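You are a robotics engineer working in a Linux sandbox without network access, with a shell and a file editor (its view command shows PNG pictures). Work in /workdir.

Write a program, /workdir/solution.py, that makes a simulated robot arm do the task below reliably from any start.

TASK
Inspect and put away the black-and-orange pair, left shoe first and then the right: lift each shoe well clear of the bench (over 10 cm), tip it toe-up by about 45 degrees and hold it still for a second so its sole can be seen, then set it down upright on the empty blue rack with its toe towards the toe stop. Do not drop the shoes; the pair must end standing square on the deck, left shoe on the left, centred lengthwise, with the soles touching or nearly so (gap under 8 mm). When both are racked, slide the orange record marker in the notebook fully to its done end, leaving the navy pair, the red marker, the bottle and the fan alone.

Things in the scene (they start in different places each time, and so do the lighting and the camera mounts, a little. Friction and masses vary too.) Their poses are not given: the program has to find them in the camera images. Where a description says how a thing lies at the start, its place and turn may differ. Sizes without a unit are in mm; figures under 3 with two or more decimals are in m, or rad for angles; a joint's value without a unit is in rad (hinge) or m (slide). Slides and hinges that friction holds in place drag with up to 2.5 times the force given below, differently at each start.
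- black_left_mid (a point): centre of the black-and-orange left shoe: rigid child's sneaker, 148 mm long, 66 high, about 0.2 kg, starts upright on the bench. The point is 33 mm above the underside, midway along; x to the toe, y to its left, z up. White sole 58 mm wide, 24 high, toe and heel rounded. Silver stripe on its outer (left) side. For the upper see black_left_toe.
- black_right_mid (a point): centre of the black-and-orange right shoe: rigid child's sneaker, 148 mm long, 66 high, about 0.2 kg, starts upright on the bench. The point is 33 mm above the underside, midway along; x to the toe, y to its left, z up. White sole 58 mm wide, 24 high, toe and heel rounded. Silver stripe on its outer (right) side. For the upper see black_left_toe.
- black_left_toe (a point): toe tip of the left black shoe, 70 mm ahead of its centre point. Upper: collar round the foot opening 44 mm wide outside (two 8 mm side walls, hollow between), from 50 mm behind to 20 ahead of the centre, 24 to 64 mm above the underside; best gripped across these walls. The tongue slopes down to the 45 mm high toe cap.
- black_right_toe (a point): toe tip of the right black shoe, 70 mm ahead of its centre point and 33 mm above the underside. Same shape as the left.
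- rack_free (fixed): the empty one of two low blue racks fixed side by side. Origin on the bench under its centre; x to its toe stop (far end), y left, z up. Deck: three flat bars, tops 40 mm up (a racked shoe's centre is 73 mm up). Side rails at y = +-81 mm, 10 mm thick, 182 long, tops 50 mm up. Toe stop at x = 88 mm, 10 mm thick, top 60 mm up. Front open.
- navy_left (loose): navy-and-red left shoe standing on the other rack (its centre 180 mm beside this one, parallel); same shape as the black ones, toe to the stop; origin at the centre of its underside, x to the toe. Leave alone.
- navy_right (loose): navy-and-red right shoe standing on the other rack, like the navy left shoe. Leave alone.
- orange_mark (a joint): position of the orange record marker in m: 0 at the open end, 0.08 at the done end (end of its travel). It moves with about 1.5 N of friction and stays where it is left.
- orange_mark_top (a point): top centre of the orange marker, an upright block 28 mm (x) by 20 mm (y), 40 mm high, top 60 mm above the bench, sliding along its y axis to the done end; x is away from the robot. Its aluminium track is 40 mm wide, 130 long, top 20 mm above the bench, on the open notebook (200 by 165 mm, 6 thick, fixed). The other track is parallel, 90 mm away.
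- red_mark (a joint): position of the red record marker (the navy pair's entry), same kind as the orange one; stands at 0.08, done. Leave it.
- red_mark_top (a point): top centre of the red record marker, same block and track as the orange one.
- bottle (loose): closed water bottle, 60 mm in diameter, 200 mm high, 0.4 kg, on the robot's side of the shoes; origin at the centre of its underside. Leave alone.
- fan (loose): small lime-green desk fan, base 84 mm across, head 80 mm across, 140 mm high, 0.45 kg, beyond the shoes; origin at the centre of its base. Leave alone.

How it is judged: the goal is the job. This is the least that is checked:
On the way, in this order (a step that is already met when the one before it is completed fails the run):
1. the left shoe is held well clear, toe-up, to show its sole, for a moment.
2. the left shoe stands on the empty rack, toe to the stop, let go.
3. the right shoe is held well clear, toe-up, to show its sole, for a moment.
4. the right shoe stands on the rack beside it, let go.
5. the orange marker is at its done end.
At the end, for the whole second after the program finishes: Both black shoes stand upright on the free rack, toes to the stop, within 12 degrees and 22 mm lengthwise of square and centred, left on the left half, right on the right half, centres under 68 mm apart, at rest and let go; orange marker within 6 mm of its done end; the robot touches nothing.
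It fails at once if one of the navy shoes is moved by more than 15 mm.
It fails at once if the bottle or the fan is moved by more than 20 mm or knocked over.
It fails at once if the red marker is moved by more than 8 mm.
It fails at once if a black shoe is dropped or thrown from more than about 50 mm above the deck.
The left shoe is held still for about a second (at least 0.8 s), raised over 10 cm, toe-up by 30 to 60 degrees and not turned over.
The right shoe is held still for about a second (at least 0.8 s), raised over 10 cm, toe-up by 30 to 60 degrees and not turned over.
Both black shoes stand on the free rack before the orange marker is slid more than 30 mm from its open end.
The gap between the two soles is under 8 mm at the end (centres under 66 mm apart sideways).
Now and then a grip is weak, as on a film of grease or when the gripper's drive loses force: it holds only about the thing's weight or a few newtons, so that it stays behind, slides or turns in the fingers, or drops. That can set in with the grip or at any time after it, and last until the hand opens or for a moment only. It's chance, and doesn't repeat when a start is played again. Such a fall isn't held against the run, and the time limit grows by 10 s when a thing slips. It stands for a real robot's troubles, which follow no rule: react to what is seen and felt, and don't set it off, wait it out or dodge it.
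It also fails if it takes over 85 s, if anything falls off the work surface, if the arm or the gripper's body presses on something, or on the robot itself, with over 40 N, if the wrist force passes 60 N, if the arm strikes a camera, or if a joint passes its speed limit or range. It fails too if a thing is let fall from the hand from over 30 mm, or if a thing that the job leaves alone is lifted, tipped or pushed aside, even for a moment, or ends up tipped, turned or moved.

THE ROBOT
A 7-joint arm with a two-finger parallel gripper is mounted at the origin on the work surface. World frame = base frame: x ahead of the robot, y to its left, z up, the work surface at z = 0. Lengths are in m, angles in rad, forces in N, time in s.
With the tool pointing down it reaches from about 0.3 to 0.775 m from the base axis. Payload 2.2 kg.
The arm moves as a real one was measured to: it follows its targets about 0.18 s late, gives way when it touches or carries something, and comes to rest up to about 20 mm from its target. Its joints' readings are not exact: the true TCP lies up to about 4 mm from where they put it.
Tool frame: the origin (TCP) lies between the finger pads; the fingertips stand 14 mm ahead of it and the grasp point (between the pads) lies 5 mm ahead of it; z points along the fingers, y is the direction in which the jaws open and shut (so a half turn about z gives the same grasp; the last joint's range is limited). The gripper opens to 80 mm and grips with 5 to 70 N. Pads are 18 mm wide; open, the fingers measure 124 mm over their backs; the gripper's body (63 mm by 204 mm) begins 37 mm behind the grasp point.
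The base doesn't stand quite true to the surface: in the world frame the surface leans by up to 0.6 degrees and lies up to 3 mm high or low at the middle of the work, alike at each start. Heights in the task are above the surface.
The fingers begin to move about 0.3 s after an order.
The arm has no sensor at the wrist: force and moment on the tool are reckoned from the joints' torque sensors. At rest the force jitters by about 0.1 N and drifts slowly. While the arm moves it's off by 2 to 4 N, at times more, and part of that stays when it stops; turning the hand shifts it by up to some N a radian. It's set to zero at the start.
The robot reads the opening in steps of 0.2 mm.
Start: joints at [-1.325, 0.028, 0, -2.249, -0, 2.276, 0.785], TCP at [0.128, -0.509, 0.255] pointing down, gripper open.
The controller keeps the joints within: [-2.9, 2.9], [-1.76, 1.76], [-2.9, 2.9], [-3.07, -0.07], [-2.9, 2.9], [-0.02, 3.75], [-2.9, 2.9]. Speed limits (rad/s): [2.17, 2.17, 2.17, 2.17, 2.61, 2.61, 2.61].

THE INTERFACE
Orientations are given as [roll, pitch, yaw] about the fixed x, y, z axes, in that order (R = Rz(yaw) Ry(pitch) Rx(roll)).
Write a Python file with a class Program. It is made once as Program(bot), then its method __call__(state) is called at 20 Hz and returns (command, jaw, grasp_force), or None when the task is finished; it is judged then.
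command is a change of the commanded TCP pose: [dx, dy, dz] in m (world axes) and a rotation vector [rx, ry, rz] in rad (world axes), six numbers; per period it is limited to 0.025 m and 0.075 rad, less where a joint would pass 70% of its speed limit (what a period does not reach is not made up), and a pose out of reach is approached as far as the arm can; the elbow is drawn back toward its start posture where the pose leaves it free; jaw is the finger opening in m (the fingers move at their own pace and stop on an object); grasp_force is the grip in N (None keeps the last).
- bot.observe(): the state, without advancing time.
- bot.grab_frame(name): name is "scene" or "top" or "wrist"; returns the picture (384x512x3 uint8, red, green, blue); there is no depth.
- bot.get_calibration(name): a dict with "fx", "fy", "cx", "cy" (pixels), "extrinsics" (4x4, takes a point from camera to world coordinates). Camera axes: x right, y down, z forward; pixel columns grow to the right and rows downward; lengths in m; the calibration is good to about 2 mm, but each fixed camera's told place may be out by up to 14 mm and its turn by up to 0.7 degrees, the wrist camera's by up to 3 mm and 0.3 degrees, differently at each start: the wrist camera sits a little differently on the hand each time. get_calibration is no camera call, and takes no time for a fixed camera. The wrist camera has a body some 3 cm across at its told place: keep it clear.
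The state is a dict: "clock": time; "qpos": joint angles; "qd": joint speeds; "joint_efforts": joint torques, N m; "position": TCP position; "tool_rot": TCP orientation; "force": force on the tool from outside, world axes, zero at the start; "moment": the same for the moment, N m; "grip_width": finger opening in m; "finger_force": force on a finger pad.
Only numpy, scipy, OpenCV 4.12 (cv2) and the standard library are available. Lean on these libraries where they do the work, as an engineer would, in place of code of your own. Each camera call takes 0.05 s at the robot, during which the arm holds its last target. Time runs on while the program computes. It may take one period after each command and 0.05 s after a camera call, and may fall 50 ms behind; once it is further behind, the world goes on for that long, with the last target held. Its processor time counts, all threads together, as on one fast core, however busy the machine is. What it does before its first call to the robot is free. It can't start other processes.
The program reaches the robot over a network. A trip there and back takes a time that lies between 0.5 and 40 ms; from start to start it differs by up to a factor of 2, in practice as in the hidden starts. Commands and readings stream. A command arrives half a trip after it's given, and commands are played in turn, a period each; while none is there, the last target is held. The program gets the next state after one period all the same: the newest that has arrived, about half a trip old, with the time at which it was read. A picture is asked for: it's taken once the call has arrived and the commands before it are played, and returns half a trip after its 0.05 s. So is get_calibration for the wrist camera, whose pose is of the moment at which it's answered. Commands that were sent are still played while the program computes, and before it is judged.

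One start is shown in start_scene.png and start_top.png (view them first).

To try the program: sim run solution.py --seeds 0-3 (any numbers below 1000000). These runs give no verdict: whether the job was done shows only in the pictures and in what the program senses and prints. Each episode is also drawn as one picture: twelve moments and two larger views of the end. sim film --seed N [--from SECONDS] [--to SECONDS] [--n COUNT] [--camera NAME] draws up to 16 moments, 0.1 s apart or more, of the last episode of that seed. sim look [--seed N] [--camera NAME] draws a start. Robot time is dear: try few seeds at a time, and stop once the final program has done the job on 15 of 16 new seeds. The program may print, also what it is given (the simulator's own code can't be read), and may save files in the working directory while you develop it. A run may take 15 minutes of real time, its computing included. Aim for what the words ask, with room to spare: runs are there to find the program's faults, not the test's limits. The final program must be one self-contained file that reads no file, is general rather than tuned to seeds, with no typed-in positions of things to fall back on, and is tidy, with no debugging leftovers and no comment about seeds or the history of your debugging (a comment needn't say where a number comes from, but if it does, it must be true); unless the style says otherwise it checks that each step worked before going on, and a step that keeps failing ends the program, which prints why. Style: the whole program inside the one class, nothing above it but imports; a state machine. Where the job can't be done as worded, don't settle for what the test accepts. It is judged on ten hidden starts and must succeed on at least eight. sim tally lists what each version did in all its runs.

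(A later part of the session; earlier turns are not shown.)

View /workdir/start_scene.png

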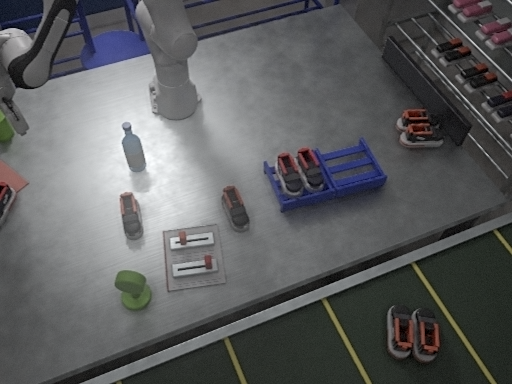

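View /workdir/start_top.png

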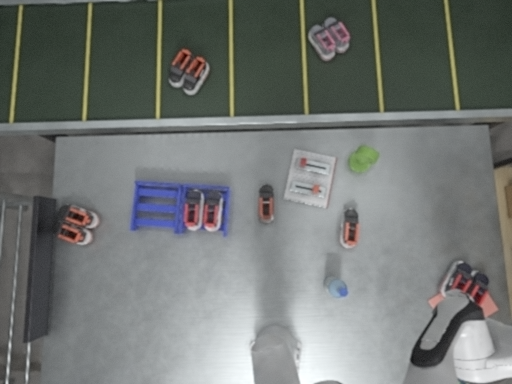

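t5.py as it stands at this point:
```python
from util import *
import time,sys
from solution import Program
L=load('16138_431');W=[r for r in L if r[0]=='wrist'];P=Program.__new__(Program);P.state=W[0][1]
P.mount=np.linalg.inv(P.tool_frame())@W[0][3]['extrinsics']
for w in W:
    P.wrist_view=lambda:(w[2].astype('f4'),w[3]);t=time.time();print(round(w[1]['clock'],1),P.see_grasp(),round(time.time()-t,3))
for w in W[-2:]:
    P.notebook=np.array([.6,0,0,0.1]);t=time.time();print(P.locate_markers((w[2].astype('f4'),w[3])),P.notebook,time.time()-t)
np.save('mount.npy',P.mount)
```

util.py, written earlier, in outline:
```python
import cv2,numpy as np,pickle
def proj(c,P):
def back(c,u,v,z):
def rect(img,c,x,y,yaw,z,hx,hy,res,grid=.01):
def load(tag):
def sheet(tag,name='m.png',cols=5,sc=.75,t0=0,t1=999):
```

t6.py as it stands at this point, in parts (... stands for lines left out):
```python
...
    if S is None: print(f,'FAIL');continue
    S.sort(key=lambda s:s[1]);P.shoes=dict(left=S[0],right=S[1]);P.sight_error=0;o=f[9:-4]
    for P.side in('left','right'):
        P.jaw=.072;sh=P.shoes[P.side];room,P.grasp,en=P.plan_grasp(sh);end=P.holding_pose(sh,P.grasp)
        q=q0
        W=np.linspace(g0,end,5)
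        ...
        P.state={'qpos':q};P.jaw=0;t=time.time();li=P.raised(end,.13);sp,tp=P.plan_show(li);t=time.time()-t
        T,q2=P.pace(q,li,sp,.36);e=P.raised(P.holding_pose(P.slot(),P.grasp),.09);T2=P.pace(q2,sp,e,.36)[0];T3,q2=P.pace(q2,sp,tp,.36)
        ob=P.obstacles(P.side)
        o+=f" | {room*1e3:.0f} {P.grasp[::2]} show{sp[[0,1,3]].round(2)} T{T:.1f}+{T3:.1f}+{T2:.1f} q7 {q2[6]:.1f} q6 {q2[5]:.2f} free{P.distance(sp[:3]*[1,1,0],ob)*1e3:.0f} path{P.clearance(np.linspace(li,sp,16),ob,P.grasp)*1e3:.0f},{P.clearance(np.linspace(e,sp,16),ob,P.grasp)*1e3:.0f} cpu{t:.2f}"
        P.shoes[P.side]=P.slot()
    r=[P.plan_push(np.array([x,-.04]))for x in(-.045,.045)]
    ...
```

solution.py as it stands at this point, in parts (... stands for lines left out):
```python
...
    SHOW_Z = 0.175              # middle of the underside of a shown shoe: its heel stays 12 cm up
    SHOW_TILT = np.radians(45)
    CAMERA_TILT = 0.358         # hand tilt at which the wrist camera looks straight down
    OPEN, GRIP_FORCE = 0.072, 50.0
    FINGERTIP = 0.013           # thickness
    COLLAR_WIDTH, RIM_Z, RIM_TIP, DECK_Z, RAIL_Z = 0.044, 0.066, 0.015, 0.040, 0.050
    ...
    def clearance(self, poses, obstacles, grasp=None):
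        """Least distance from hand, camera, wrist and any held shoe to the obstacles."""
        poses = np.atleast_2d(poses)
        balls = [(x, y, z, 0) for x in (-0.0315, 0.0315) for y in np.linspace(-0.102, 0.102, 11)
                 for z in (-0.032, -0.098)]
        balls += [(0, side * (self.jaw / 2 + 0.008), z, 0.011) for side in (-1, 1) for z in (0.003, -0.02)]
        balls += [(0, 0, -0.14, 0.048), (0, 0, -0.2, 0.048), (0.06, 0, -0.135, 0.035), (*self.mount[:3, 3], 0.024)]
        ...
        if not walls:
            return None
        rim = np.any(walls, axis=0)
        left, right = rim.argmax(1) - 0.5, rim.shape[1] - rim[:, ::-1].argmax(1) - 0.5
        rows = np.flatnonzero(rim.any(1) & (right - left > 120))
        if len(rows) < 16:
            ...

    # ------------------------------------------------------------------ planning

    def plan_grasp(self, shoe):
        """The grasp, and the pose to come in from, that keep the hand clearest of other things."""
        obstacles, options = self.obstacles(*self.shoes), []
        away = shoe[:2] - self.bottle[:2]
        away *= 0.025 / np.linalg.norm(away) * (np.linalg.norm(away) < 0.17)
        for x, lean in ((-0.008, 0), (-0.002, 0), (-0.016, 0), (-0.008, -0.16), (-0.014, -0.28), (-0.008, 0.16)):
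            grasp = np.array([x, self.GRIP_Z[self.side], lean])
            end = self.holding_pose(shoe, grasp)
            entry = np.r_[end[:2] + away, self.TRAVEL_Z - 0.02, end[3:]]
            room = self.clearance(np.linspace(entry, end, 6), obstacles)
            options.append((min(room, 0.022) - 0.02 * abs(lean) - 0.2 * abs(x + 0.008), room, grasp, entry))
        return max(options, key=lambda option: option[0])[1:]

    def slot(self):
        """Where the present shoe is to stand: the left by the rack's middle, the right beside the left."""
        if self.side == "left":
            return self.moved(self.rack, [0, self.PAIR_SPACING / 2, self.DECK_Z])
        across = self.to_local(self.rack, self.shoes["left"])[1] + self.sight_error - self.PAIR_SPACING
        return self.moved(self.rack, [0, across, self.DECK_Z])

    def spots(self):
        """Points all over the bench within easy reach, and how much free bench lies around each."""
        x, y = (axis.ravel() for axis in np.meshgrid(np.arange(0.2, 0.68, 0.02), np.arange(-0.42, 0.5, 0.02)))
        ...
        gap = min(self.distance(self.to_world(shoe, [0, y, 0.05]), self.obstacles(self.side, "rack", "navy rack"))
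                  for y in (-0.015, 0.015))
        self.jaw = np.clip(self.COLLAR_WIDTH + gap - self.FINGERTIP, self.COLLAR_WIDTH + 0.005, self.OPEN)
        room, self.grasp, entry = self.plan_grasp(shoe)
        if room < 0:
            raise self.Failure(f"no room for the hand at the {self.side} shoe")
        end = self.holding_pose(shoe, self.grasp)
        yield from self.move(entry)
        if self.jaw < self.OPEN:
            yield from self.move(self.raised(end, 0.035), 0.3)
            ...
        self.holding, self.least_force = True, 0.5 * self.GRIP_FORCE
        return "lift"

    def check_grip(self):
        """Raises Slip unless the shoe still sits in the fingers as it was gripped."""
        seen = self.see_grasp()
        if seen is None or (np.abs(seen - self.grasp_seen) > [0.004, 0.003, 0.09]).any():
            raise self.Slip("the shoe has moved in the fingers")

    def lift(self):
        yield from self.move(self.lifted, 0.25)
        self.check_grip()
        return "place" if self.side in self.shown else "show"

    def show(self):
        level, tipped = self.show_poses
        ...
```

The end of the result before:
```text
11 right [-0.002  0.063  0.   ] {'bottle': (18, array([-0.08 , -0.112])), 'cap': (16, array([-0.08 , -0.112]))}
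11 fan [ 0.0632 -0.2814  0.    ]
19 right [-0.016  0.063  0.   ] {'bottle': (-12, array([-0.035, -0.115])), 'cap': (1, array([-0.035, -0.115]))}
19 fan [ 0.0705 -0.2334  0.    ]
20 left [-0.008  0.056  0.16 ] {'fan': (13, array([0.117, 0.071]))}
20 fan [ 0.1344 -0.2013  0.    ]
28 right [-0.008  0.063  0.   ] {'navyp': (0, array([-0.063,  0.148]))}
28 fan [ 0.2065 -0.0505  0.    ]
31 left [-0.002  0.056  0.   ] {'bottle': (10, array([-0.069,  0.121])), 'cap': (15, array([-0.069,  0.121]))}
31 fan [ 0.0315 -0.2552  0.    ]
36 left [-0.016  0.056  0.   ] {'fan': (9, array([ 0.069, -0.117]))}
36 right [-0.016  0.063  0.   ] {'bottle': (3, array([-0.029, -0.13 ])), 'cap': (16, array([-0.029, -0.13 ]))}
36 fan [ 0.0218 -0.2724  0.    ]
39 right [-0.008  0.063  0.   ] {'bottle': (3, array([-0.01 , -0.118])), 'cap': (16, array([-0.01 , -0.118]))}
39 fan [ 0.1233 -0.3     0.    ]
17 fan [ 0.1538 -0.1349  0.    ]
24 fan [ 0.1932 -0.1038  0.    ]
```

```bash
cd /workdir; cat > ed.py <<'E'
s=open('solution.py').read()
def rep(a,b):
    global s
    assert s.count(a)==1,(s.count(a),a)
    s=s.replace(a,b)
def between(a,b,new):
    global s
    i=s.index(a);j=s.index(b,i);s=s[:i]+new+s[j:]
def save(): open('solution.py','w').write(s)
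E
python3 - <<'E'
exec(open('ed.py').read())
rep("for x in (-0.0315, 0.0315) for y in np.linspace(-0.102, 0.102, 11)\n                 for z in (-0.032, -0.098)]",
    "for x in (-0.0315, -0.011, 0.011, 0.0315) for y in np.linspace(-0.102, 0.102, 11)\n                 for z in (-0.032, -0.098) if abs(x) > 0.03 or abs(y) > 0.1]")
between("    def plan_grasp","    def slot",'''    def plan_grasp(self, shoe):
        """The way to grip that keeps clearest of other things: (room, grasp, entry pose, gripping pose).

        Where the hand does not fit squarely it comes in skewed, and the closing jaws turn the shoe.
        """
        obstacles, options = self.obstacles(*self.shoes), []
        away = shoe[:2] - self.bottle[:2]
        away *= 0.025 / np.linalg.norm(away) * (np.linalg.norm(away) < 0.17)
        for skew in (0, 0.2, -0.2, 0.4, -0.4, 0.58, -0.58):
            for x, lean in ((-0.008, 0), (0.0, 0), (-0.016, 0), (-0.005, -0.16), (-0.012, -0.28), (-0.008, 0.16)):
                grasp = np.array([x, self.GRIP_Z[self.side], lean])
                end = self.holding_pose(shoe, grasp) + [0, 0, 0, skew, 0, 0]
                entry = np.r_[end[:2] + away, self.TRAVEL_Z - 0.02, end[3:]]
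                room = self.clearance(np.linspace(entry, end, 6), obstacles, grasp if skew else None)
                merit = min(room, 0.02) - 0.015 * (abs(lean) + abs(skew)) - 0.2 * abs(x + 0.008)
                options.append((merit, room, grasp, entry, end))
                if merit >= 0.02:
                    return options[-1][1:]
        return max(options, key=lambda option: option[0])[1:]

''')
rep("room, self.grasp, entry = self.plan_grasp(shoe)","room, self.grasp, entry, end = self.plan_grasp(shoe)")
rep('''        end = self.holding_pose(shoe, self.grasp)
        yield from self.move(entry)''','''        yield from self.move(entry)''')
rep("OPEN, GRIP_FORCE = 0.072, 50.0","OPEN, GRIP_FORCE = 0.078, 50.0")
between("        left, right = rim.argmax(1)","        line = ",'''        edges = np.array([rim.argmax(1), rim.shape[1] - 1 - rim[:, ::-1].argmax(1)])
        rows = np.flatnonzero(rim.any(1) & (edges[1] - edges[0] > 120))
        if len(rows) < 16:
            return None
        columns = np.clip(edges[:, rows, None] + np.arange(-4, 5), 0, rim.shape[1] - 1)
        slope = np.gradient(warm, axis=1)[rows[:, None], columns] ** 2 + 1e-6
        left, right = (slope * columns).sum(-1) / slope.sum(-1)
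        depth = camera["fx"] * self.COLLAR_WIDTH / (right - left)
        rays = np.column_stack([((left + right) / 2 - camera["cx"]) / camera["fx"],
                                (rows - camera["cy"]) / camera["fy"], np.ones(len(rows))])
''')
between("    def check_grip","    def lift",'''    def check_grip(self):
        """Raises Slip unless the tip of the rim is still where it was when the shoe was gripped."""
        seen = self.see_grasp()
        if seen is not None:
            now, then = ((self.RIM_TIP - x + 1j * (self.RIM_Z - z)) * np.exp(-1j * lean)
                         for x, z, lean in (seen, self.grasp_seen))
            if abs(now - then) < 0.002 and abs(seen[2] - self.grasp_seen[2]) < 0.2:
                return
        raise self.Slip("the shoe has moved in the fingers")

''')
save()
E
python3 t5.py | grep -v None; sed -i 's/room,P.grasp,en=P.plan_grasp(sh);end=P.holding_pose(sh,P.grasp)/room,P.grasp,en,end=P.plan_grasp(sh)/; s/{P.grasp\[::2\]}/{P.grasp[::2]} sk{end[3]-sh[3]:.1f}/' t6.py;  python3 t6.py | cut -d'|' -f1-3
cat >> wrap.txt <<'E'
    def locate_shoe(s, *a, **k):
        p = super().locate_shoe(*a, **k); s.say(f"   shoe {p}" + (f" in rack {s.to_local(s.rack,p)} {p[3]-s.rack[3]:.3f}" if p is not None and s.covers(s.rack,p,.1) else "")); return p
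    def see_grasp(s):
        p = super().see_grasp(); s.say(f"   grasp {p} w {s.state['grip_width']:.4f} f {s.state['finger_force']:.0f}"); return p
    def stripe_contrast(s, *a):
        p = super().stripe_contrast(*a); s.say(f"   stripe {a[2]} {p:.2f}"); return p
    def plan_grasp(s, sh):
        p = super().plan_grasp(sh); s.say(f"   plan room {p[0]:.3f} {p[1]} skew {p[3][3]-sh[3]:.2f} jaw {s.jaw:.3f} rack {s.rack}"); return p
    def locate_markers(s, v):
        p = super().locate_markers(v); s.say(f"   markers {None if p is None else p[:,:2].ravel()}"); return p
    def plan_push(s, m):
        p = super().plan_push(m); s.say(f"   push {p[:2]}"); return p
    def release(s, o):
        s.say(f"   release at {s.to_local(s.rack, s.held_shoe())} err {(s.state['position']-s.goal[:3])*1000}")
        yield from super().release(o)
E
cat solution.py wrap.txt > dev.py; sim run dev.py --seeds 39
```

```text
13.3 [-0.0055  0.0535 -0.0074] 0.01
14.1 [-0.0053  0.0534 -0.0009] 0.014
16.4 [-0.0058  0.0537 -0.0163] 0.016
17.6 [-0.0058  0.0536 -0.0141] 0.013
20.1 [-0.0056  0.0538 -0.0167] 0.016
24.3 [-0.0053  0.0536 -0.0105] 0.016
25.1 [-0.0052  0.0546 -0.0437] 0.014
34.9 [-0.0122  0.0521  0.002 ] 0.01
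35.6 [-0.0121  0.0522  0.0017] 0.012
37.8 [-0.0123  0.0523 -0.0082] 0.013
39.0 [-0.0123  0.0523 -0.0062] 0.013
40.7 [-0.0122  0.0524 -0.0053] 0.012
44.9 [-0.012   0.0523 -0.0078] 0.012
45.7 [-0.0186  0.0372 -0.0411] 0.012
[[ 0.0464 -0.0251  0.04  ]
 [-0.0464  0.04    0.04  ]] [ 0.6037 -0.0114  0.     -0.056 ] 0.16674184799194336
[[ 0.0468  0.0404  0.04  ]
 [-0.0468  0.04    0.04  ]] [ 0.603  -0.0124  0.     -0.068 ] 0.18114280700683594
10 | 57 [-0.008  0.   ] sk0.0 show[ 0.52 -0.28  1.08] T0.8+1.0+2.7 q7 -1.1 q6 2.44 free158 path69,65 cpu0.44 | 22 [-0.008  0.   ] sk0.0 show[ 0.52 -0.23  1.18] T0.8+1.0+2.5 q7 -1.2 q6 2.45 free151 path50,28 cpu0.50 
11 | 26 [-0.008  0.   ] sk0.0 show[ 0.41 -0.32  0.93] T1.4+1.2+3.2 q7 -1.1 q6 2.54 free166 path35,14 cpu0.41 | 20 [-0.005 -0.16 ] sk0.0 show[ 0.42 -0.27  0.67] T1.3+1.6+2.2 q7 -0.8 q6 2.93 free138 path18,14 cpu0.42 
12 | 24 [-0.008  0.   ] sk0.0 show[ 0.48 -0.3   1.02] T1.8+1.0+3.5 q7 -1.1 q6 2.47 free125 path48,24 cpu0.57 | 44 [-0.008  0.   ] sk0.0 show[ 0.38 -0.05  1.5 ] T1.6+1.7+3.0 q7 -1.3 q6 2.63 free149 path71,23 cpu0.48 
13 | 38 [-0.008  0.   ] sk0.0 show[ 0.5  -0.38  0.56] T0.9+1.1+2.7 q7 -0.8 q6 2.76 free183 path57,65 cpu0.42 | 48 [-0.008  0.   ] sk0.0 show[ 0.41 -0.09  1.41] T1.8+1.4+2.3 q7 -1.1 q6 2.60 free123 path56,28 cpu0.65 
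14 | 26 [-0.008  0.   ] sk0.0 show[0.4  0.01 1.65] T2.5+1.4+2.5 q7 -1.0 q6 2.61 free107 path22,27 cpu0.47 | 43 [-0.008  0.   ] sk0.0 show[ 0.44 -0.03  1.55] T2.4+1.1+2.5 q7 -1.0 q6 2.57 free140 path73,23 cpu0.41 
15 | 48 [-0.008  0.   ] sk0.0 show[ 0.42 -0.05  1.5 ] T1.2+1.6+2.9 q7 -1.2 q6 2.61 free118 path65,25 cpu0.47 | 62 [-0.008  0.   ] sk0.0 show[ 0.43 -0.09  1.41] T1.1+1.4+2.9 q7 -1.2 q6 2.59 free186 path111,23 cpu0.39 
16 | 19 [0. 0.] sk0.0 show[ 0.46 -0.35  0.91] T1.3+1.0+2.5 q7 -1.1 q6 2.46 free134 path39,45 cpu0.51 | 35 [-0.008  0.   ] sk0.0 show[ 0.47 -0.36  0.93] T1.9+1.0+2.3 q7 -1.1 q6 2.41 free150 path21,28 cpu0.68 
17 | 26 [-0.008  0.   ] sk0.0 show[ 0.46 -0.38  0.53] T1.0+1.2+3.5 q7 -0.8 q6 2.82 free166 path46,24 cpu0.51 | 25 [-0.008  0.   ] sk0.0 show[ 0.39 -0.07  1.45] T2.3+1.2+2.6 q7 -1.0 q6 2.59 free170 path100,24 cpu0.50 
18 | 26 [-0.008  0.   ] sk0.0 show[ 0.48 -0.33  0.63] T1.7+1.1+3.3 q7 -0.7 q6 2.82 free134 path58,24 cpu0.53 | 80 [-0.008  0.   ] sk0.0 show[ 0.43 -0.09  1.41] T1.8+1.3+2.7 q7 -1.1 q6 2.58 free163 path96,23 cpu0.49 
19 | 37 [-0.008  0.   ] sk0.0 show[ 0.47 -0.34  0.96] T0.6+1.0+3.0 q7 -1.2 q6 2.45 free157 path44,24 cpu0.54 | 24 [-0.008  0.   ] sk0.6 show[ 0.41 -0.36  0.87] T1.4+1.1+3.1 q7 -1.3 q6 2.45 free151 path-6,22 cpu0.53 
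20 | 21 [-0.008  0.16 ] sk-0.2 show[ 0.34 -0.02  1.21] T2.6+1.4+6.1 q7 -0.7 q6 2.82 free85 path33,27 cpu0.38 | 16 [-0.008  0.   ] sk0.0 show[ 0.43 -0.28  1.02] T2.6+1.0+3.1 q7 -1.0 q6 2.49 free123 path33,22 cpu0.36 
21 | 26 [-0.008  0.   ] sk0.0 show[ 0.38 -0.01  1.6 ] T2.0+1.6+2.8 q7 -1.1 q6 2.63 free93 path45,26 cpu0.36 | 25 [-0.008  0.   ] sk0.0 show[ 0.37 -0.07  1.45] T3.1+1.2+3.0 q7 -1.0 q6 2.60 free114 path42,23 cpu0.37 
22 | 70 [-0.008  0.   ] sk0.0 show[ 0.41 -0.37  0.84] T1.4+1.0+3.5 q7 -1.2 q6 2.48 free158 path79,24 cpu0.41 | 38 [-0.008  0.   ] sk0.0 show[ 0.41 -0.07  1.45] T1.0+1.6+2.7 q7 -1.3 q6 2.62 free194 path86,23 cpu0.40 
23 | 48 [-0.008  0.   ] sk0.0 show[ 0.44 -0.28  1.02] T0.8+1.2+3.4 q7 -1.2 q6 2.52 free139 path62,24 cpu0.37 | 50 [-0.008  0.   ] sk0.0 show[0.47 0.03 1.32] T1.3+1.4+2.3 q7 -0.7 q6 2.94 free176 path103,23 cpu0.44 
24 | 46 [-0.008  0.   ] sk0.0 show[ 0.39 -0.41  0.76] T1.3+1.0+3.2 q7 -1.2 q6 2.46 free163 path73,44 cpu0.49 | 50 [-0.008  0.   ] sk0.0 show[ 0.64 -0.03  1.18] T2.1+1.0+2.0 q7 -0.5 q6 2.70 free123 path114,28 cpu0.48 
25 | 45 [-0.008  0.   ] sk0.0 show[ 0.52 -0.31  0.69] T1.1+1.1+3.2 q7 -0.8 q6 2.80 free159 path81,24 cpu0.48 | 23 [-0.008  0.   ] sk0.0 show[ 0.39 -0.07  1.45] T1.6+1.6+2.8 q7 -1.2 q6 2.63 free142 path72,23 cpu0.51 
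26 | 21 [-0.008  0.   ] sk0.0 show[ 0.48 -0.32  0.99] T0.6+1.0+2.4 q7 -1.2 q6 2.46 free155 path58,54 cpu0.48 | 35 [-0.008  0.   ] sk0.0 show[ 0.49 -0.32  1.01] T1.3+1.0+2.2 q7 -1.3 q6 2.41 free168 path57,28 cpu0.49 
27 | 27 [-0.008  0.   ] sk0.0 show[ 0.5  -0.28  1.07] T1.7+1.0+3.0 q7 -1.0 q6 2.47 free150 path48,25 cpu0.48 | 52 [-0.008  0.   ] sk0.0 show[ 0.43 -0.09  1.41] T1.6+1.4+2.5 q7 -1.1 q6 2.59 free155 path75,24 cpu0.36 
28 | 21 [0. 0.] sk0.0 show[ 0.47 -0.38  0.53] T0.8+1.2+3.5 q7 -0.9 q6 2.80 free186 path54,25 cpu0.37 | 9 [-0.008  0.   ] sk-0.4 show[ 0.64 -0.01  1.21] T2.7+1.0+2.3 q7 -0.4 q6 2.64 free117 path56,25 cpu0.37 
29 | 39 [-0.005 -0.16 ] sk0.0 show[ 0.5  -0.32  1.01] T0.7+1.0+2.7 q7 -1.0 q6 2.50 free175 path63,65 cpu0.33 | 82 [-0.008  0.   ] sk0.0 show[ 0.38 -0.15  1.26] T2.3+1.4+2.8 q7 -1.1 q6 2.59 free130 path64,28 cpu0.36 
30 | 64 [-0.008  0.   ] sk0.0 show[ 0.53 -0.25  0.78] T0.6+1.2+3.3 q7 -0.8 q6 2.84 free134 path69,24 cpu0.35 | 20 [0. 0.] sk0.0 show[ 0.48 -0.24  1.12] T0.7+1.1+3.5 q7 -1.3 q6 2.48 free139 path44,23 cpu0.36 
31 | 30 [-0.005 -0.16 ] sk-0.2 show[ 0.46 -0.3   1.  ] T0.9+1.1+2.7 q7 -1.1 q6 2.57 free162 path46,65 cpu0.60 | 70 [-0.008  0.   ] sk0.0 show[ 0.46 -0.26  1.07] T1.7+1.1+2.6 q7 -1.2 q6 2.49 free143 path41,28 cpu0.60 
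32 | 26 [-0.008  0.   ] sk0.0 show[ 0.46 -0.34  0.58] T1.2+1.2+3.2 q7 -0.8 q6 2.84 free139 path56,24 cpu0.35 | 38 [-0.008  0.   ] sk0.0 show[ 0.5  -0.26  1.1 ] T2.1+1.0+2.9 q7 -1.0 q6 2.45 free135 path58,22 cpu0.60 
33 | 27 [-0.008  0.   ] sk0.0 show[ 0.44 -0.36  0.53] T1.4+1.2+3.1 q7 -0.8 q6 2.85 free130 path50,-2 cpu0.35 | 26 [-0.008  0.   ] sk0.0 show[ 0.52 -0.26  0.78] T1.6+1.1+2.4 q7 -0.7 q6 2.81 free149 path46,23 cpu0.37 
34 | 74 [-0.008  0.   ] sk0.0 show[ 0.47 -0.38  0.9 ] T0.8+1.0+2.2 q7 -1.1 q6 2.41 free175 path91,60 cpu0.24 | 18 [-0.008  0.   ] sk0.0 show[ 0.51 -0.38  0.94] T1.4+1.0+2.0 q7 -1.1 q6 2.34 free183 path21,28 cpu0.49 
35 | 65 [-0.008  0.   ] sk0.0 show[0.65 0.12 1.39] T2.3+1.0+2.3 q7 -0.5 q6 2.73 free150 path59,28 cpu0.51 | 26 [-0.008  0.   ] sk0.0 show[0.61 0.05 1.31] T1.3+1.0+2.2 q7 -0.6 q6 2.78 free119 path101,24 cpu0.52 
36 | 21 [-0.008  0.   ] sk-0.2 show[ 0.46 -0.28  1.04] T0.9+1.1+2.6 q7 -1.1 q6 2.52 free141 path33,46 cpu0.40 | 27 [-0.008  0.   ] sk0.6 show[ 0.48 -0.25  1.12] T1.5+1.1+2.5 q7 -1.2 q6 2.48 free139 path10,28 cpu0.37 
37 | 26 [-0.008  0.   ] sk0.0 show[ 0.48 -0.35  0.6 ] T1.3+1.1+2.5 q7 -0.8 q6 2.81 free178 path59,65 cpu0.35 | 51 [-0.008  0.   ] sk0.0 show[ 0.42 -0.03  1.55] T0.8+1.6+2.0 q7 -1.4 q6 2.60 free157 path93,28 cpu0.38 
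38 | 31 [-0.008  0.   ] sk0.0 show[ 0.47 -0.36  0.93] T0.8+1.0+2.9 q7 -1.2 q6 2.42 free162 path47,25 cpu0.35 | 37 [-0.008  0.   ] sk0.0 show[ 0.5  -0.29  0.7 ] T2.0+1.0+2.4 q7 -0.7 q6 2.80 free144 path48,23 cpu0.36 
39 | 51 [-0.008  0.   ] sk0.0 show[ 0.48 -0.31  0.66] T1.9+1.1+2.7 q7 -0.7 q6 2.84 free132 path56,42 cpu0.34 | 13 [0. 0.] sk0.6 show[ 0.39 -0.06  1.45] T1.5+1.6+2.6 q7 -1.4 q6 2.59 free124 path33,28 cpu0.40 
seed 39: ran (79.81 s, 0.44 s of it while the program computed)
  peaks (forces smoothed over 0.04 s; joint_speed as a share of its limit): {'wrist_N': 13.55, 'joint_speed': 0.51}
  printed:
    TAG 16867_138
      0.0 s  survey
      0.0 s  tell_apart
      2.3 s     shoe [ 0.5031 -0.397   0.0011 -0.9398]
      2.3 s     stripe 1 1.89
      2.3 s  find_bottle
      5.9 s  find_rack
      8.1 s  find_shoe
     10.5 s     shoe [ 0.5008 -0.3921 -0.0018 -0.9278]
     10.5 s  grip
     10.5 s     plan room 0.053 [-0.008  0.056  0.   ] skew 0.00 jaw 0.078 rack [ 0.5167  0.2535  0.0002 -0.06  ]
     14.2 s     grasp [-0.0057  0.0579 -0.0272] w 0.0438 f 50
     14.2 s  lift
     15.2 s     grasp [-0.0057  0.0578 -0.0201] w 0.0438 f 50
     15.2 s  show
     16.0 s     grasp [-0.0057  0.058  -0.0279] w 0.0438 f 50
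     18.0 s     grasp [-0.0056  0.0576 -0.008 ] w 0.0438 f 50
     19.2 s     grasp [-0.0057  0.0576 -0.0093] w 0.0438 f 50
     20.9 s     grasp [-0.0057  0.0578 -0.0177] w 0.0438 f 50
     20.9 s  place
     23.6 s     grasp [-0.0057  0.0578 -0.0223] w 0.0438 f 50
     26.6 s     release at [-0.0002  0.0303  0.0394] err [-0.1958 -0.3931 -0.0417]
     28.2 s  check_rack
     29.4 s     shoe [ 0.5178  0.2829  0.0387 -0.0611] in rack [-0.0007  0.0294  0.0385] -0.001
     29.4 s  find_shoe
     31.1 s     shoe [ 0.4077 -0.1395 -0.0023 -0.3763]
     31.1 s  grip
     31.1 s     plan room 0.014 [-0.016  0.063  0.   ] skew -0.58 jaw 0.078 rack [ 0.5167  0.2535  0.0002 -0.06  ]
     36.1 s     grasp [-0.0031  0.0567 -0.0332] w 0.0552 f 39
     36.1 s  the collar is not between the fingers
     36.1 s     release at [-0.0894 -0.4065 -0.0025] err [ 1.0099 -0.1999 -0.0179]
     38.0 s  find_shoe
     39.4 s     shoe [ 0.4014 -0.1439 -0.0024 -0.5263]
     39.4 s  grip
     39.4 s     plan room 0.019 [-0.008  0.063  0.   ] skew -0.58 jaw 0.078 rack [ 0.5167  0.2535  0.0002 -0.06  ]
     43.7 s     grasp [ 0.0066  0.0592 -0.0832] w 0.0508 f 46
     43.7 s  the collar is not between the fingers
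     43.7 s     release at [-0.0934 -0.408  -0.0026] err [ 0.9127 -1.1039 -0.0234]
     45.5 s  find_shoe
     47.0 s     shoe [ 0.3924 -0.1437 -0.0027 -0.7245]
     47.0 s  grip
     47.0 s     plan room 0.018 [-0.016  0.063  0.   ] skew -0.20 jaw 0.078 rack [ 0.5167  0.2535  0.0002 -0.06  ]
     51.2 s     grasp [-0.008   0.0625 -0.0266] w 0.0468 f 46
     51.2 s  lift
     52.2 s     grasp [-0.008   0.0624 -0.0219] w 0.0468 f 46
     52.2 s  show
     54.6 s     grasp [-0.0077  0.0626 -0.02  ] w 0.0468 f 46
     56.6 s     grasp [-0.0078  0.063  -0.0336] w 0.0468 f 46
     57.7 s     grasp [-0.0078  0.0629 -0.0333] w 0.0468 f 46
     59.1 s     grasp [-0.0077  0.0625 -0.0175] w 0.0468 f 46
     59.1 s  place
     61.7 s     grasp [-0.008   0.0628 -0.035 ] w 0.0468 f 46
     64.1 s     release at [ 0.0027 -0.0297  0.0612] err [2.8104 1.2729 0.0111]
     65.4 s  check_rack
     66.6 s     shoe [ 0.518   0.2839  0.0382 -0.051 ] in rack [-0.0005  0.0304  0.038 ] 0.009
     66.6 s     shoe [ 0.5124  0.2218  0.038  -0.0533] in rack [-0.0023 -0.0319  0.0378] 0.007
     66.6 s  find_marker
     68.4 s     markers [-0.0471 -0.0318  0.0471  0.04  ]
     68.4 s  slide_marker
     68.4 s     push (0.035, array([ 0.5887, -0.1546,  0.05  ,  1.3929,  0.    ,  0.    ]))
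     75.1 s  find_marker
     78.5 s     markers [-0.047   0.0389  0.047   0.04  ]
     78.5 s  job done
seed 39 drawn, picture: /workdir/pics/film_4_39.png
1 run
```

View /workdir/pics/film_4_39.png

```bash
cd /workdir; python3 -c "
from util import *
T='16867_138';trace(T,10.5,14.3,2);print();trace(T,23,28,2);print();trace(T,61,65,2);print();trace(T,68.4,75.2,4)"
```

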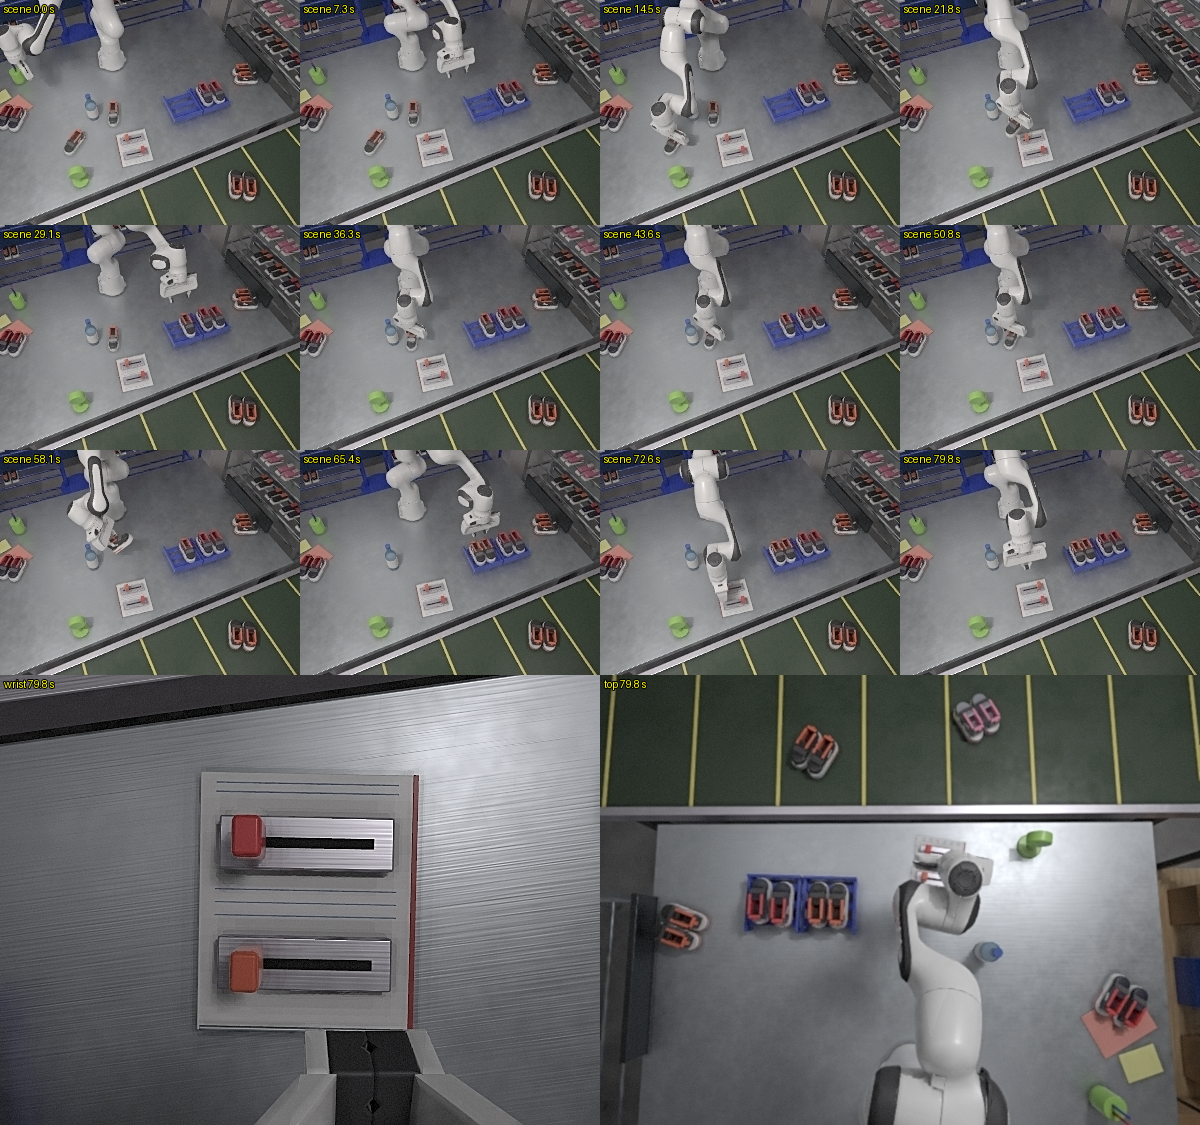

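```text
10.51 [ 0.4552 -0.3555  0.259 ] [-5.   5.2 -3. ] [-0.4  2.6  0.5] w78.1 f0.0
10.61 [ 0.4612 -0.3599  0.2562] [-11.1   9.6  -0.3] [-0.2  2.6  0.5] w78.1 f0.0
10.71 [ 0.4698 -0.3663  0.2522] [-20.5  15.4   3.4] [0.5 3.4 0.2] w78.1 f0.0
10.81 [ 0.4794 -0.3733  0.2478] [-29.4  20.7   7.1] [ 0.2  3.7 -0.1] w78.1 f0.0
10.91 [ 0.488  -0.3797  0.2438] [-33.9  23.6  10. ] [-1.   3.7  0.3] w78.1 f0.0
11.01 [ 0.4939 -0.3841  0.241 ] [-32.3  22.7  11.1] [-2.1  3.3  0.4] w78.1 f0.0
11.11 [ 0.496  -0.3857  0.24  ] [-25.2  17.7   9.1] [-2.4  2.6 -0.7] w78.1 f0.0
11.21 [ 0.496  -0.3857  0.2355] [-16.3  10.8   9.2] [-1.2  2.3  0.6] w78.1 f0.0
11.31 [ 0.496  -0.3857  0.2223] [-9.2  5.  17. ] [-0.4  2.5  1.3] w78.1 f0.0
11.41 [ 0.496  -0.3857  0.2017] [-4.2  1.4 31.6] [-1.5  1.3  0.3] w78.1 f0.0
11.51 [ 0.496  -0.3857  0.1758] [-2.1  0.5 48.4] [0.1 0.9 0.5] w78.1 f0.0
11.61 [ 0.496  -0.3857  0.1471] [-1.6  0.9 62.6] [-1.4  1.6  2.3] w78.1 f0.0
11.71 [ 0.496  -0.3857  0.1184] [ 0.2  0.2 70.6] [-0.5  1.1  1.5] w78.1 f0.0
11.81 [ 0.496  -0.3857  0.0925] [ 2.2 -1.  69.7] [1.  1.8 1. ] w78.1 f0.0
11.91 [ 0.496  -0.3857  0.0719] [ 3.1 -1.8 59.8] [-0.6  2.6  1. ] w78.1 f0.0
12.01 [ 0.496  -0.3857  0.0587] [ 2.5 -1.7 43. ] [1.2 0.4 0.4] w78.1 f0.0
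12.11 [ 0.496  -0.3857  0.0542] [ 1.  -0.9 21.8] [-0.4  0.6 -0.3] w78.1 f0.0
12.21 [ 0.496  -0.3857  0.0542] [-0.7  0.2  3.4] [-0.7  1.  -1.6] w78.1 f0.0
12.31 [ 0.496  -0.3857  0.0542] [-1.5  0.8 -5.9] [-0.7  0.2 -1.4] w78.1 f0.0
12.41 [ 0.496  -0.3857  0.0542] [-1.1  0.6 -6.6] [-0.9  0.3 -1.1] w78.1 f0.0
12.51 [ 0.496  -0.3857  0.0542] [ 0.5 -0.6 -4.2] [-1.9  1.2 -1.9] w78.1 f0.0
12.61 [ 0.496  -0.3857  0.0542] [ 1.8 -1.6 -1.5] [-1.4  1.8 -2.6] w78.1 f0.0
12.71 [ 0.496  -0.3857  0.0542] [ 2.7 -2.2  0.9] [-0.8  2.  -2.4] w78.1 f0.0
12.81 [ 0.496  -0.3857  0.0542] [ 3.2 -2.6  2.3] [-0.9  2.4 -2.1] w78.1 f0.0
12.91 [ 0.496  -0.3857  0.0542] [ 3.3 -2.7  2.6] [-1.5  2.3 -2.1] w78.1 f0.0
13.01 [ 0.496  -0.3857  0.0542] [ 3.3 -2.7  2.6] [-1.4  2.5 -2.1] w78.1 f0.0
13.11 [ 0.496  -0.3857  0.0542] [ 3.3 -2.7  2.6] [-1.5  2.6 -2. ] w78.1 f0.0
13.21 [ 0.496  -0.3857  0.0542] [ 3.3 -2.7  2.6] [-1.4  2.6 -2. ] w78.1 f0.0
13.31 [ 0.496  -0.3857  0.0542] [ 3.1 -2.6  2.5] [-1.2  2.5 -2.1] w78.1 f0.0
13.41 [ 0.496  -0.3857  0.0542] [ 2.6 -2.1  2. ] [-0.5  2.1 -1.7] w78.1 f0.0
13.51 [ 0.496  -0.3857  0.0542] [ 1.9 -1.6  1.2] [-0.2  1.9 -1.2] w78.1 f0.0
13.61 [ 0.496  -0.3857  0.0542] [ 1.4 -1.2  0.8] [-0.3  1.8 -1.1] w78.1 f0.0
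13.71 [ 0.496  -0.3857  0.0542] [ 1.3 -1.1  0.7] [-0.4  1.9 -0.9] w76.3 f0.0
13.81 [ 0.496  -0.3857  0.0542] [ 1.3 -1.1  0.7] [-0.5  1.8 -0.9] w67.9 f0.0
13.91 [ 0.496  -0.3857  0.0542] [ 1.3 -1.1  0.7] [-0.4  1.8 -0.9] w58.1 f0.0
14.01 [ 0.496  -0.3857  0.0542] [ 1.3 -1.1  0.7] [-0.5  1.8 -0.9] w48.1 f0.0
14.11 [ 0.496  -0.3857  0.0542] [ 1.3 -1.2  0.7] [-0.2  1.6 -0.8] w43.8 f50.0
14.28 [ 0.496  -0.3857  0.0583] [ 1.3 -1.2 -3.4] [-0.3  1.5 -0.8] w43.8 f50.0

23.00 [0.5126 0.265  0.1918] [ -8.  -43.   -2.9] [-2.7 -1.7 -4.8] w43.8 f49.9
23.10 [0.5115 0.2759 0.1915] [ -8.7 -34.4  -3.5] [-1.2 -0.2 -5.5] w43.8 f49.9
23.20 [0.5108 0.2825 0.1912] [ -9.  -25.   -4.7] [-0.6  0.2 -4.9] w43.8 f49.9
23.30 [0.5105 0.2847 0.1912] [ -9.4 -14.6  -6. ] [-2.1 -0.  -3.9] w43.8 f49.9
23.40 [0.5105 0.2847 0.1912] [-9.7 -5.7 -7. ] [-1.8  1.1 -4. ] w43.8 f49.9
23.50 [0.5105 0.2847 0.1912] [-9.3 -1.4 -7.7] [-1.7  1.  -3.4] w43.8 f49.9
23.66 [0.5105 0.2847 0.1912] [-7.7 -1.7 -8.1] [-2.   1.1 -3.4] w43.8 f49.9
23.76 [0.5105 0.2847 0.1912] [-6.7 -2.8 -8. ] [-2.2  2.6 -3.5] w43.8 f49.9
23.86 [0.5105 0.2847 0.1912] [-5.3 -3.6 -6.9] [-2.7  2.5 -4.4] w43.8 f49.9
23.96 [0.5105 0.2847 0.1912] [-3.4 -3.8 -4.7] [-2.6  2.7 -4.5] w43.8 f49.9
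24.06 [0.5105 0.2847 0.1912] [-1.5 -3.2 -2.2] [-2.3  2.2 -4.9] w43.8 f49.9
24.16 [0.5105 0.2847 0.1912] [ 0.1 -2.3 -0.1] [-3.1  1.7 -5. ] w43.8 f49.9
24.26 [0.5105 0.2847 0.1912] [ 1.2 -1.4  1.1] [-2.7  1.1 -4.6] w43.8 f49.9
24.36 [0.5105 0.2847 0.1912] [ 1.8 -0.7  1.4] [-2.9  0.5 -4.7] w43.8 f49.9
24.46 [0.5105 0.2847 0.1893] [ 1.9 -0.1  2.8] [-3.   0.4 -4.4] w43.8 f49.9
24.56 [0.5105 0.2847 0.184 ] [1.6 0.2 7.5] [-3.1  0.1 -4.3] w43.8 f49.9
24.66 [0.5105 0.2847 0.1757] [ 1.2  0.2 14.6] [-2.8  0.5 -4.3] w43.8 f49.9
24.76 [0.5105 0.2847 0.1653] [ 0.6 -0.1 22.4] [-2.6  0.7 -3.4] w43.8 f49.9
24.86 [0.5105 0.2847 0.1537] [-0.3 -0.5 28.7] [-2.5  1.5 -4. ] w43.8 f49.9
24.96 [0.5105 0.2847 0.1421] [-0.  -0.2 32.2] [-2.6  0.1 -2.5] w43.8 f49.9
25.06 [0.5105 0.2847 0.1316] [ 1.1  0.8 31.9] [-2.6  0.4 -1.1] w43.8 f49.9
25.16 [0.5105 0.2847 0.1233] [ 2.2  1.7 27.9] [-2.8 -0.3 -1.9] w43.8 f49.9
25.26 [0.5105 0.2847 0.118 ] [ 2.6  2.1 20.8] [-3.3 -0.5 -1.6] w43.8 f49.9
25.36 [0.5105 0.2847 0.1162] [ 2.5  2.  12. ] [-3.2 -0.4 -2.1] w43.8 f49.9
25.46 [0.5105 0.2847 0.1132] [2.  1.7 7.4] [-2.5  0.1 -1.3] w43.8 f49.9
25.56 [0.5105 0.2847 0.1102] [1.6 1.3 6.4] [-1.7  0.2 -1. ] w43.8 f49.9
25.66 [0.5105 0.2847 0.1072] [1.2 1.  7.8] [-1.3  0.3 -1.1] w43.8 f49.9
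25.76 [0.5105 0.2847 0.1042] [0.8 0.6 9.5] [-0.6  0.8 -1.3] w43.8 f49.9
25.86 [0.5105 0.2847 0.1012] [ 0.2  0.3 10.7] [-0.7  0.5 -1.5] w43.8 f49.9
25.96 [0.5105 0.2847 0.0982] [-0.3 -0.1 11.1] [-0.8  1.1 -1.5] w43.8 f49.9
26.06 [0.5105 0.2847 0.0952] [-0.7 -0.4 11. ] [-0.7  1.  -1.7] w43.8 f49.9
26.16 [0.5105 0.2847 0.0922] [-0.8 -0.7 10.8] [-0.4  1.2 -1.1] w43.8 f49.9
26.26 [0.5105 0.2847 0.0892] [-1.  -1.  10.5] [-0.1  0.8 -1.1] w43.8 f49.9
26.36 [0.5105 0.2847 0.0862] [-1.2 -1.2 10.4] [-0.4  0.8 -0.3] w43.8 f49.9
26.46 [0.5105 0.2847 0.0909] [-0.4 -0.7  4.9] [-0.7 -0.5  1.2] w43.8 f49.9
26.56 [0.5105 0.2847 0.0957] [-0.2 -0.4 -0. ] [-0.9 -0.5  2.2] w43.8 f49.9
26.66 [0.5105 0.2847 0.0957] [-0.2 -0.4 -0. ] [-0.7 -0.5  1.8] w43.8 f50.0
26.76 [0.5105 0.2847 0.0957] [-0.1 -0.4  0.1] [-0.5 -0.4  1. ] w43.8 f49.9
26.86 [0.5105 0.2847 0.0957] [-0.1 -0.5  0.1] [-0.5 -0.4  1.2] w43.8 f49.9
26.96 [0.5105 0.2847 0.0957] [-0.2 -0.4  0.1] [-0.5 -0.3  1.5] w45.4 f0.0
27.06 [0.5105 0.2847 0.0957] [-0.2 -0.2  0.2] [-0.5 -0.2  1.5] w53.3 f0.0
27.16 [0.5105 0.2847 0.0957] [-0.3 -0.   0.3] [-0.6 -0.3  1.2] w55.6 f0.0
27.26 [0.5105 0.2847 0.0969] [-0.3 -0.  -0.9] [-0.5 -0.4  1. ] w56.1 f0.0
27.36 [0.5105 0.2847 0.1067] [ -0.2  -0.  -10.7] [-0.5 -0.4  0.9] w56.1 f0.0
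27.46 [0.5105 0.2847 0.125 ] [  0.    0.1 -28.3] [-0.6 -0.1 -0.1] w56.1 f0.0
27.56 [0.5105 0.2847 0.1497] [  1.5   0.9 -48.6] [-1.7 -0.4 -1.8] w56.1 f0.0
27.66 [0.5105 0.2847 0.1778] [  3.1   1.5 -65.4] [-0.5  0.4 -2.4] w56.1 f0.0
27.76 [0.5105 0.2847 0.2059] [  4.6   1.9 -73.4] [-1.9  0.3 -2.7] w56.1 f0.0
27.86 [0.5105 0.2847 0.2306] [  6.1   2.2 -70.3] [-1.5  0.7 -2.4] w56.1 f0.0
27.96 [0.5105 0.2847 0.249 ] [  6.7   2.3 -57.2] [-1.7  0.5 -1. ] w56.1 f0.0

61.00 [0.4927 0.2049 0.1987] [-20.5 -35.3  -1.4] [-0.6 -1.2 -1.9] w46.8 f45.9
61.10 [0.4957 0.2138 0.1985] [-18.5 -28.5  -2. ] [-1.6 -0.1 -2.6] w46.8 f45.9
61.20 [0.4977 0.2199 0.1983] [-16.3 -21.1  -2.6] [-1.9 -0.4 -1.4] w46.8 f45.9
61.30 [0.4987 0.223  0.1982] [-13.7 -13.9  -3.2] [-1.5  0.2 -1.3] w46.8 f45.9
61.40 [0.4988 0.2234 0.1982] [-10.8  -7.1  -4. ] [-1.3 -0.1 -0. ] w46.8 f45.9
61.50 [0.4988 0.2234 0.1982] [-8.6 -3.1 -4.6] [-2.2 -0.4 -0.4] w46.8 f45.9
61.60 [0.4988 0.2234 0.1982] [-7.1 -1.9 -5.2] [-1.5  0.2 -0.1] w46.8 f45.9
61.76 [0.4988 0.2234 0.1982] [-6.  -2.9 -5.4] [-1.7  0.6 -0.8] w46.8 f45.9
61.86 [0.4988 0.2234 0.1982] [-5.5 -3.4 -5. ] [-1.3  0.7 -0.9] w46.8 f45.9
61.96 [0.4988 0.2234 0.1982] [-4.5 -3.2 -3.7] [-0.8  0.6 -1.9] w46.8 f45.9
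62.06 [0.4988 0.2234 0.1982] [-3.3 -2.3 -1.9] [-0.6  0.3 -1.6] w46.8 f45.9
62.16 [0.4988 0.2234 0.1982] [-1.9 -1.1 -0.2] [-0.7  0.3 -2.3] w46.8 f45.9
62.26 [0.4988 0.2234 0.1982] [-0.8  0.   0.8] [-1.1  0.5 -2.2] w46.8 f45.9
62.36 [0.4988 0.2234 0.1982] [0.2 0.7 1.1] [-1.   0.6 -2.2] w46.8 f45.9
62.46 [0.4988 0.2234 0.1977] [0.8 0.9 1.3] [-1.2  0.4 -2.1] w46.8 f45.9
62.56 [0.4988 0.2234 0.1941] [1.1 0.8 4.4] [-1.   0.6 -1.7] w46.8 f45.9
62.66 [0.4988 0.2234 0.1872] [ 1.1  0.4 10.5] [-1.1  0.9 -1.5] w46.8 f45.9
62.76 [0.4988 0.2234 0.1777] [ 0.9 -0.  18.4] [-0.4  1.7 -0.8] w46.8 f45.9
62.86 [0.4988 0.2234 0.1665] [ 0.  -0.5 25.7] [-0.8  1.7  0.7] w46.8 f45.9
62.96 [0.4988 0.2234 0.1548] [-0.1 -0.4 30.9] [-1.9  3.1  0.4] w46.8 f45.9
63.06 [0.4988 0.2234 0.1437] [ 1.2  0.2 32.7] [-1.9  2.5 -0.8] w46.8 f45.9
63.16 [0.4988 0.2234 0.1342] [ 2.6  0.8 30.5] [-2.6  0.7 -1.7] w46.8 f45.9
63.26 [0.4988 0.2234 0.1273] [ 3.4  1.1 24.7] [-0.8  3.  -1.8] w46.8 f45.9
63.36 [0.4988 0.2234 0.1236] [ 3.9  1.5 17.8] [-3.3  1.3  3.9] w46.3 f46.1
63.46 [0.4988 0.2234 0.1217] [ 3.7  1.  12.5] [-1.9  1.4 -1. ] w46.3 f46.4
63.56 [0.4988 0.2234 0.1187] [2.2 0.6 8.9] [-2.2  1.5 -1.9] w46.3 f46.4
63.66 [0.4988 0.2234 0.1157] [1.5 0.7 8.7] [-2.2  0.5  1.7] w46.3 f46.4
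63.76 [0.4988 0.2234 0.1127] [ 2.1  1.1 11.8] [-2.8  0.3  2.7] w46.3 f46.4
63.86 [0.4988 0.2234 0.1167] [2.4 1.2 7.6] [-3.6 -0.1  5. ] w46.3 f46.4
63.96 [0.4988 0.2234 0.1233] [2.7 1.2 1. ] [-4.1  0.2  5.9] w46.3 f46.4
64.06 [0.4988 0.2234 0.1244] [2.8 1.3 0. ] [-3.5  0.3  3.4] w46.3 f46.3
64.16 [0.4988 0.2234 0.1244] [2.9 1.3 0.1] [-3.   0.6  1.7] w46.3 f46.4
64.26 [0.4988 0.2234 0.1244] [2.8 1.3 0.1] [-2.9  0.6  1.6] w46.3 f46.4
64.36 [0.4988 0.2234 0.1244] [2.8 1.3 0.1] [-2.7  0.7  1.7] w46.3 f46.4
64.46 [0.4988 0.2234 0.1244] [2.9 1.1 0.1] [-2.3  0.6 -0.5] w47.7 f0.2
64.56 [0.4988 0.2234 0.1244] [ 3.1  0.5 -0. ] [-2.7  0.4 -0.4] w47.9 f0.3
64.66 [0.4988 0.2234 0.1259] [ 3.2  0.  -1.6] [-2.6  1.1 -0.4] w47.9 f0.2
64.76 [0.4988 0.2234 0.1374] [  3.3  -0.2 -13.1] [-2.4  1.3 -0.7] w47.9 f0.2
64.86 [0.4988 0.2234 0.1583] [  3.4  -0.1 -33.9] [-3.   0.9 -1.4] w47.9 f0.2
64.96 [0.4988 0.2234 0.1851] [  4.2   0.2 -56.9] [-2.8  0.  -4. ] w47.9 f0.2

68.44 [ 0.6001 -0.1107  0.2595] [-4.2  1.2 -3.3] [-2.1 -0.2 -1.8] w78.1 f0.0
68.64 [ 0.5995 -0.1127  0.2558] [-4.1  2.7  0.1] [-1.6  0.6 -2.2] w78.1 f0.0
68.84 [ 0.5985 -0.1166  0.2488] [-5.1  5.3  5.1] [-0.2  1.3 -1.9] w67.9 f0.0
69.04 [ 0.5971 -0.1219  0.2391] [-6.4  6.4  9.4] [-1.   1.4 -0.5] w48.1 f0.0
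69.24 [ 0.5955 -0.1283  0.2276] [-7.3  6.9 11.9] [-1.9  0.7  0.8] w28.1 f0.0
69.44 [ 0.5938 -0.135   0.2154] [-7.5  7.3 13.1] [-1.  -0.8 -0.7] w8.2 f0.0
69.64 [ 0.5921 -0.1415  0.2036] [-6.4  9.  12.9] [-0.6 -0.9  0.7] w0.5 f0.0
69.84 [ 0.5906 -0.1472  0.1934] [-5.4  8.7 10.8] [-0.9  1.4 -0.5] w0.5 f0.0
70.04 [ 0.5895 -0.1515  0.1856] [-4.5  7.6  7.2] [-0.3  1.1 -0. ] w0.5 f0.0
70.24 [ 0.5889 -0.154   0.1811] [-4.3  6.1  2.9] [-2.8 -0.7 -0.9] w0.5 f0.0
70.44 [ 0.5887 -0.1546  0.1793] [-5.1  4.2 -0.5] [-1.8  0.2 -1.5] w0.5 f0.0
70.64 [ 0.5887 -0.1546  0.1626] [-5.1  3.3 14.5] [-2.5 -0.6 -0.3] w0.5 f0.0
70.84 [ 0.5887 -0.1546  0.1295] [-4.8  2.7 39. ] [-3.1 -0.4 -0.6] w0.5 f0.0
71.04 [ 0.5887 -0.1546  0.0913] [-3.   1.4 48.9] [-2.8  0.6  0. ] w0.5 f0.0
71.24 [ 0.5887 -0.1546  0.0613] [-1.2  0.7 38.4] [-1.8  0.6  0.3] w0.5 f0.0
71.44 [ 0.5887 -0.1546  0.05  ] [-0.   0.4 14.7] [-3.9 -1.3 -0.1] w0.5 f0.0
71.64 [ 0.5887 -0.1546  0.05  ] [ 1.4  0.  -2.5] [-3.7 -1.8  0.2] w0.5 f0.0
71.84 [ 0.5887 -0.1546  0.05  ] [ 3.9 -0.8 -1.9] [-3.4 -2.1 -0.5] w0.5 f0.0
72.04 [ 0.5887 -0.1546  0.05  ] [ 5.  -1.3 -1.1] [-3.8 -2.4 -1.1] w0.5 f0.0
72.24 [ 0.5887 -0.1546  0.05  ] [ 4.9 -1.4 -1.1] [-3.7 -2.2 -1. ] w0.5 f0.0
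72.44 [ 0.5908 -0.1428  0.05  ] [  2.9 -13.3  -1. ] [-3.6 -2.3 -1.1] w0.5 f0.0
72.64 [ 0.593 -0.131  0.05 ] [  1.3 -21.9  -0.6] [-2.4 -3.4 -1.9] w0.5 f0.0
72.84 [ 0.5951 -0.1192  0.05  ] [ -0.2 -22.1  -0.3] [-3.  -4.6 -1.1] w0.5 f1.2
73.04 [ 0.5972 -0.1074  0.05  ] [ -1.1 -25.5  -0.2] [-3.2 -5.4 -2.7] w0.5 f1.4
73.24 [ 0.5993 -0.0955  0.05  ] [ -1.8 -27.   -0.2] [-2.7 -5.2 -2.4] w0.5 f1.4
73.44 [ 0.6015 -0.0837  0.05  ] [ -2.  -26.   -0.1] [-1.1 -5.9 -1.2] w0.5 f1.4
73.64 [ 0.6036 -0.0719  0.05  ] [ -2.2 -25.7  -0.1] [-1.8 -6.6 -1.1] w0.5 f1.4
73.84 [ 0.6057 -0.0601  0.05  ] [ -2.5 -25.8  -0.1] [-0.6 -6.7 -1.3] w0.5 f1.4
74.04 [ 0.6078 -0.0483  0.05  ] [ -3.  -25.8   0.1] [-1.  -6.4 -1.2] w0.5 f1.4
74.24 [ 0.61   -0.0365  0.05  ] [ -5.  -36.1   0.2] [ -1.1 -13.2  -1.8] w0.5 f5.3
74.44 [ 0.6067 -0.0543  0.05  ] [ -1.7 -18.    0.2] [ -2.3 -15.9  -0.6] w0.5 f6.5
74.64 [ 0.6035 -0.0722  0.05  ] [ 1.4 -1.1  0.2] [-0.8 -5.9 -1.3] w0.5 f1.8
74.84 [ 0.6011 -0.0855  0.05  ] [ 2.8 10.6  0.2] [-1.3 -1.4  0.2] w0.5 f0.0
75.04 [ 0.6003 -0.0899  0.05  ] [ 1.9  7.3 -0.2] [-1.5 -0.  -0.7] w0.5 f0.0
```

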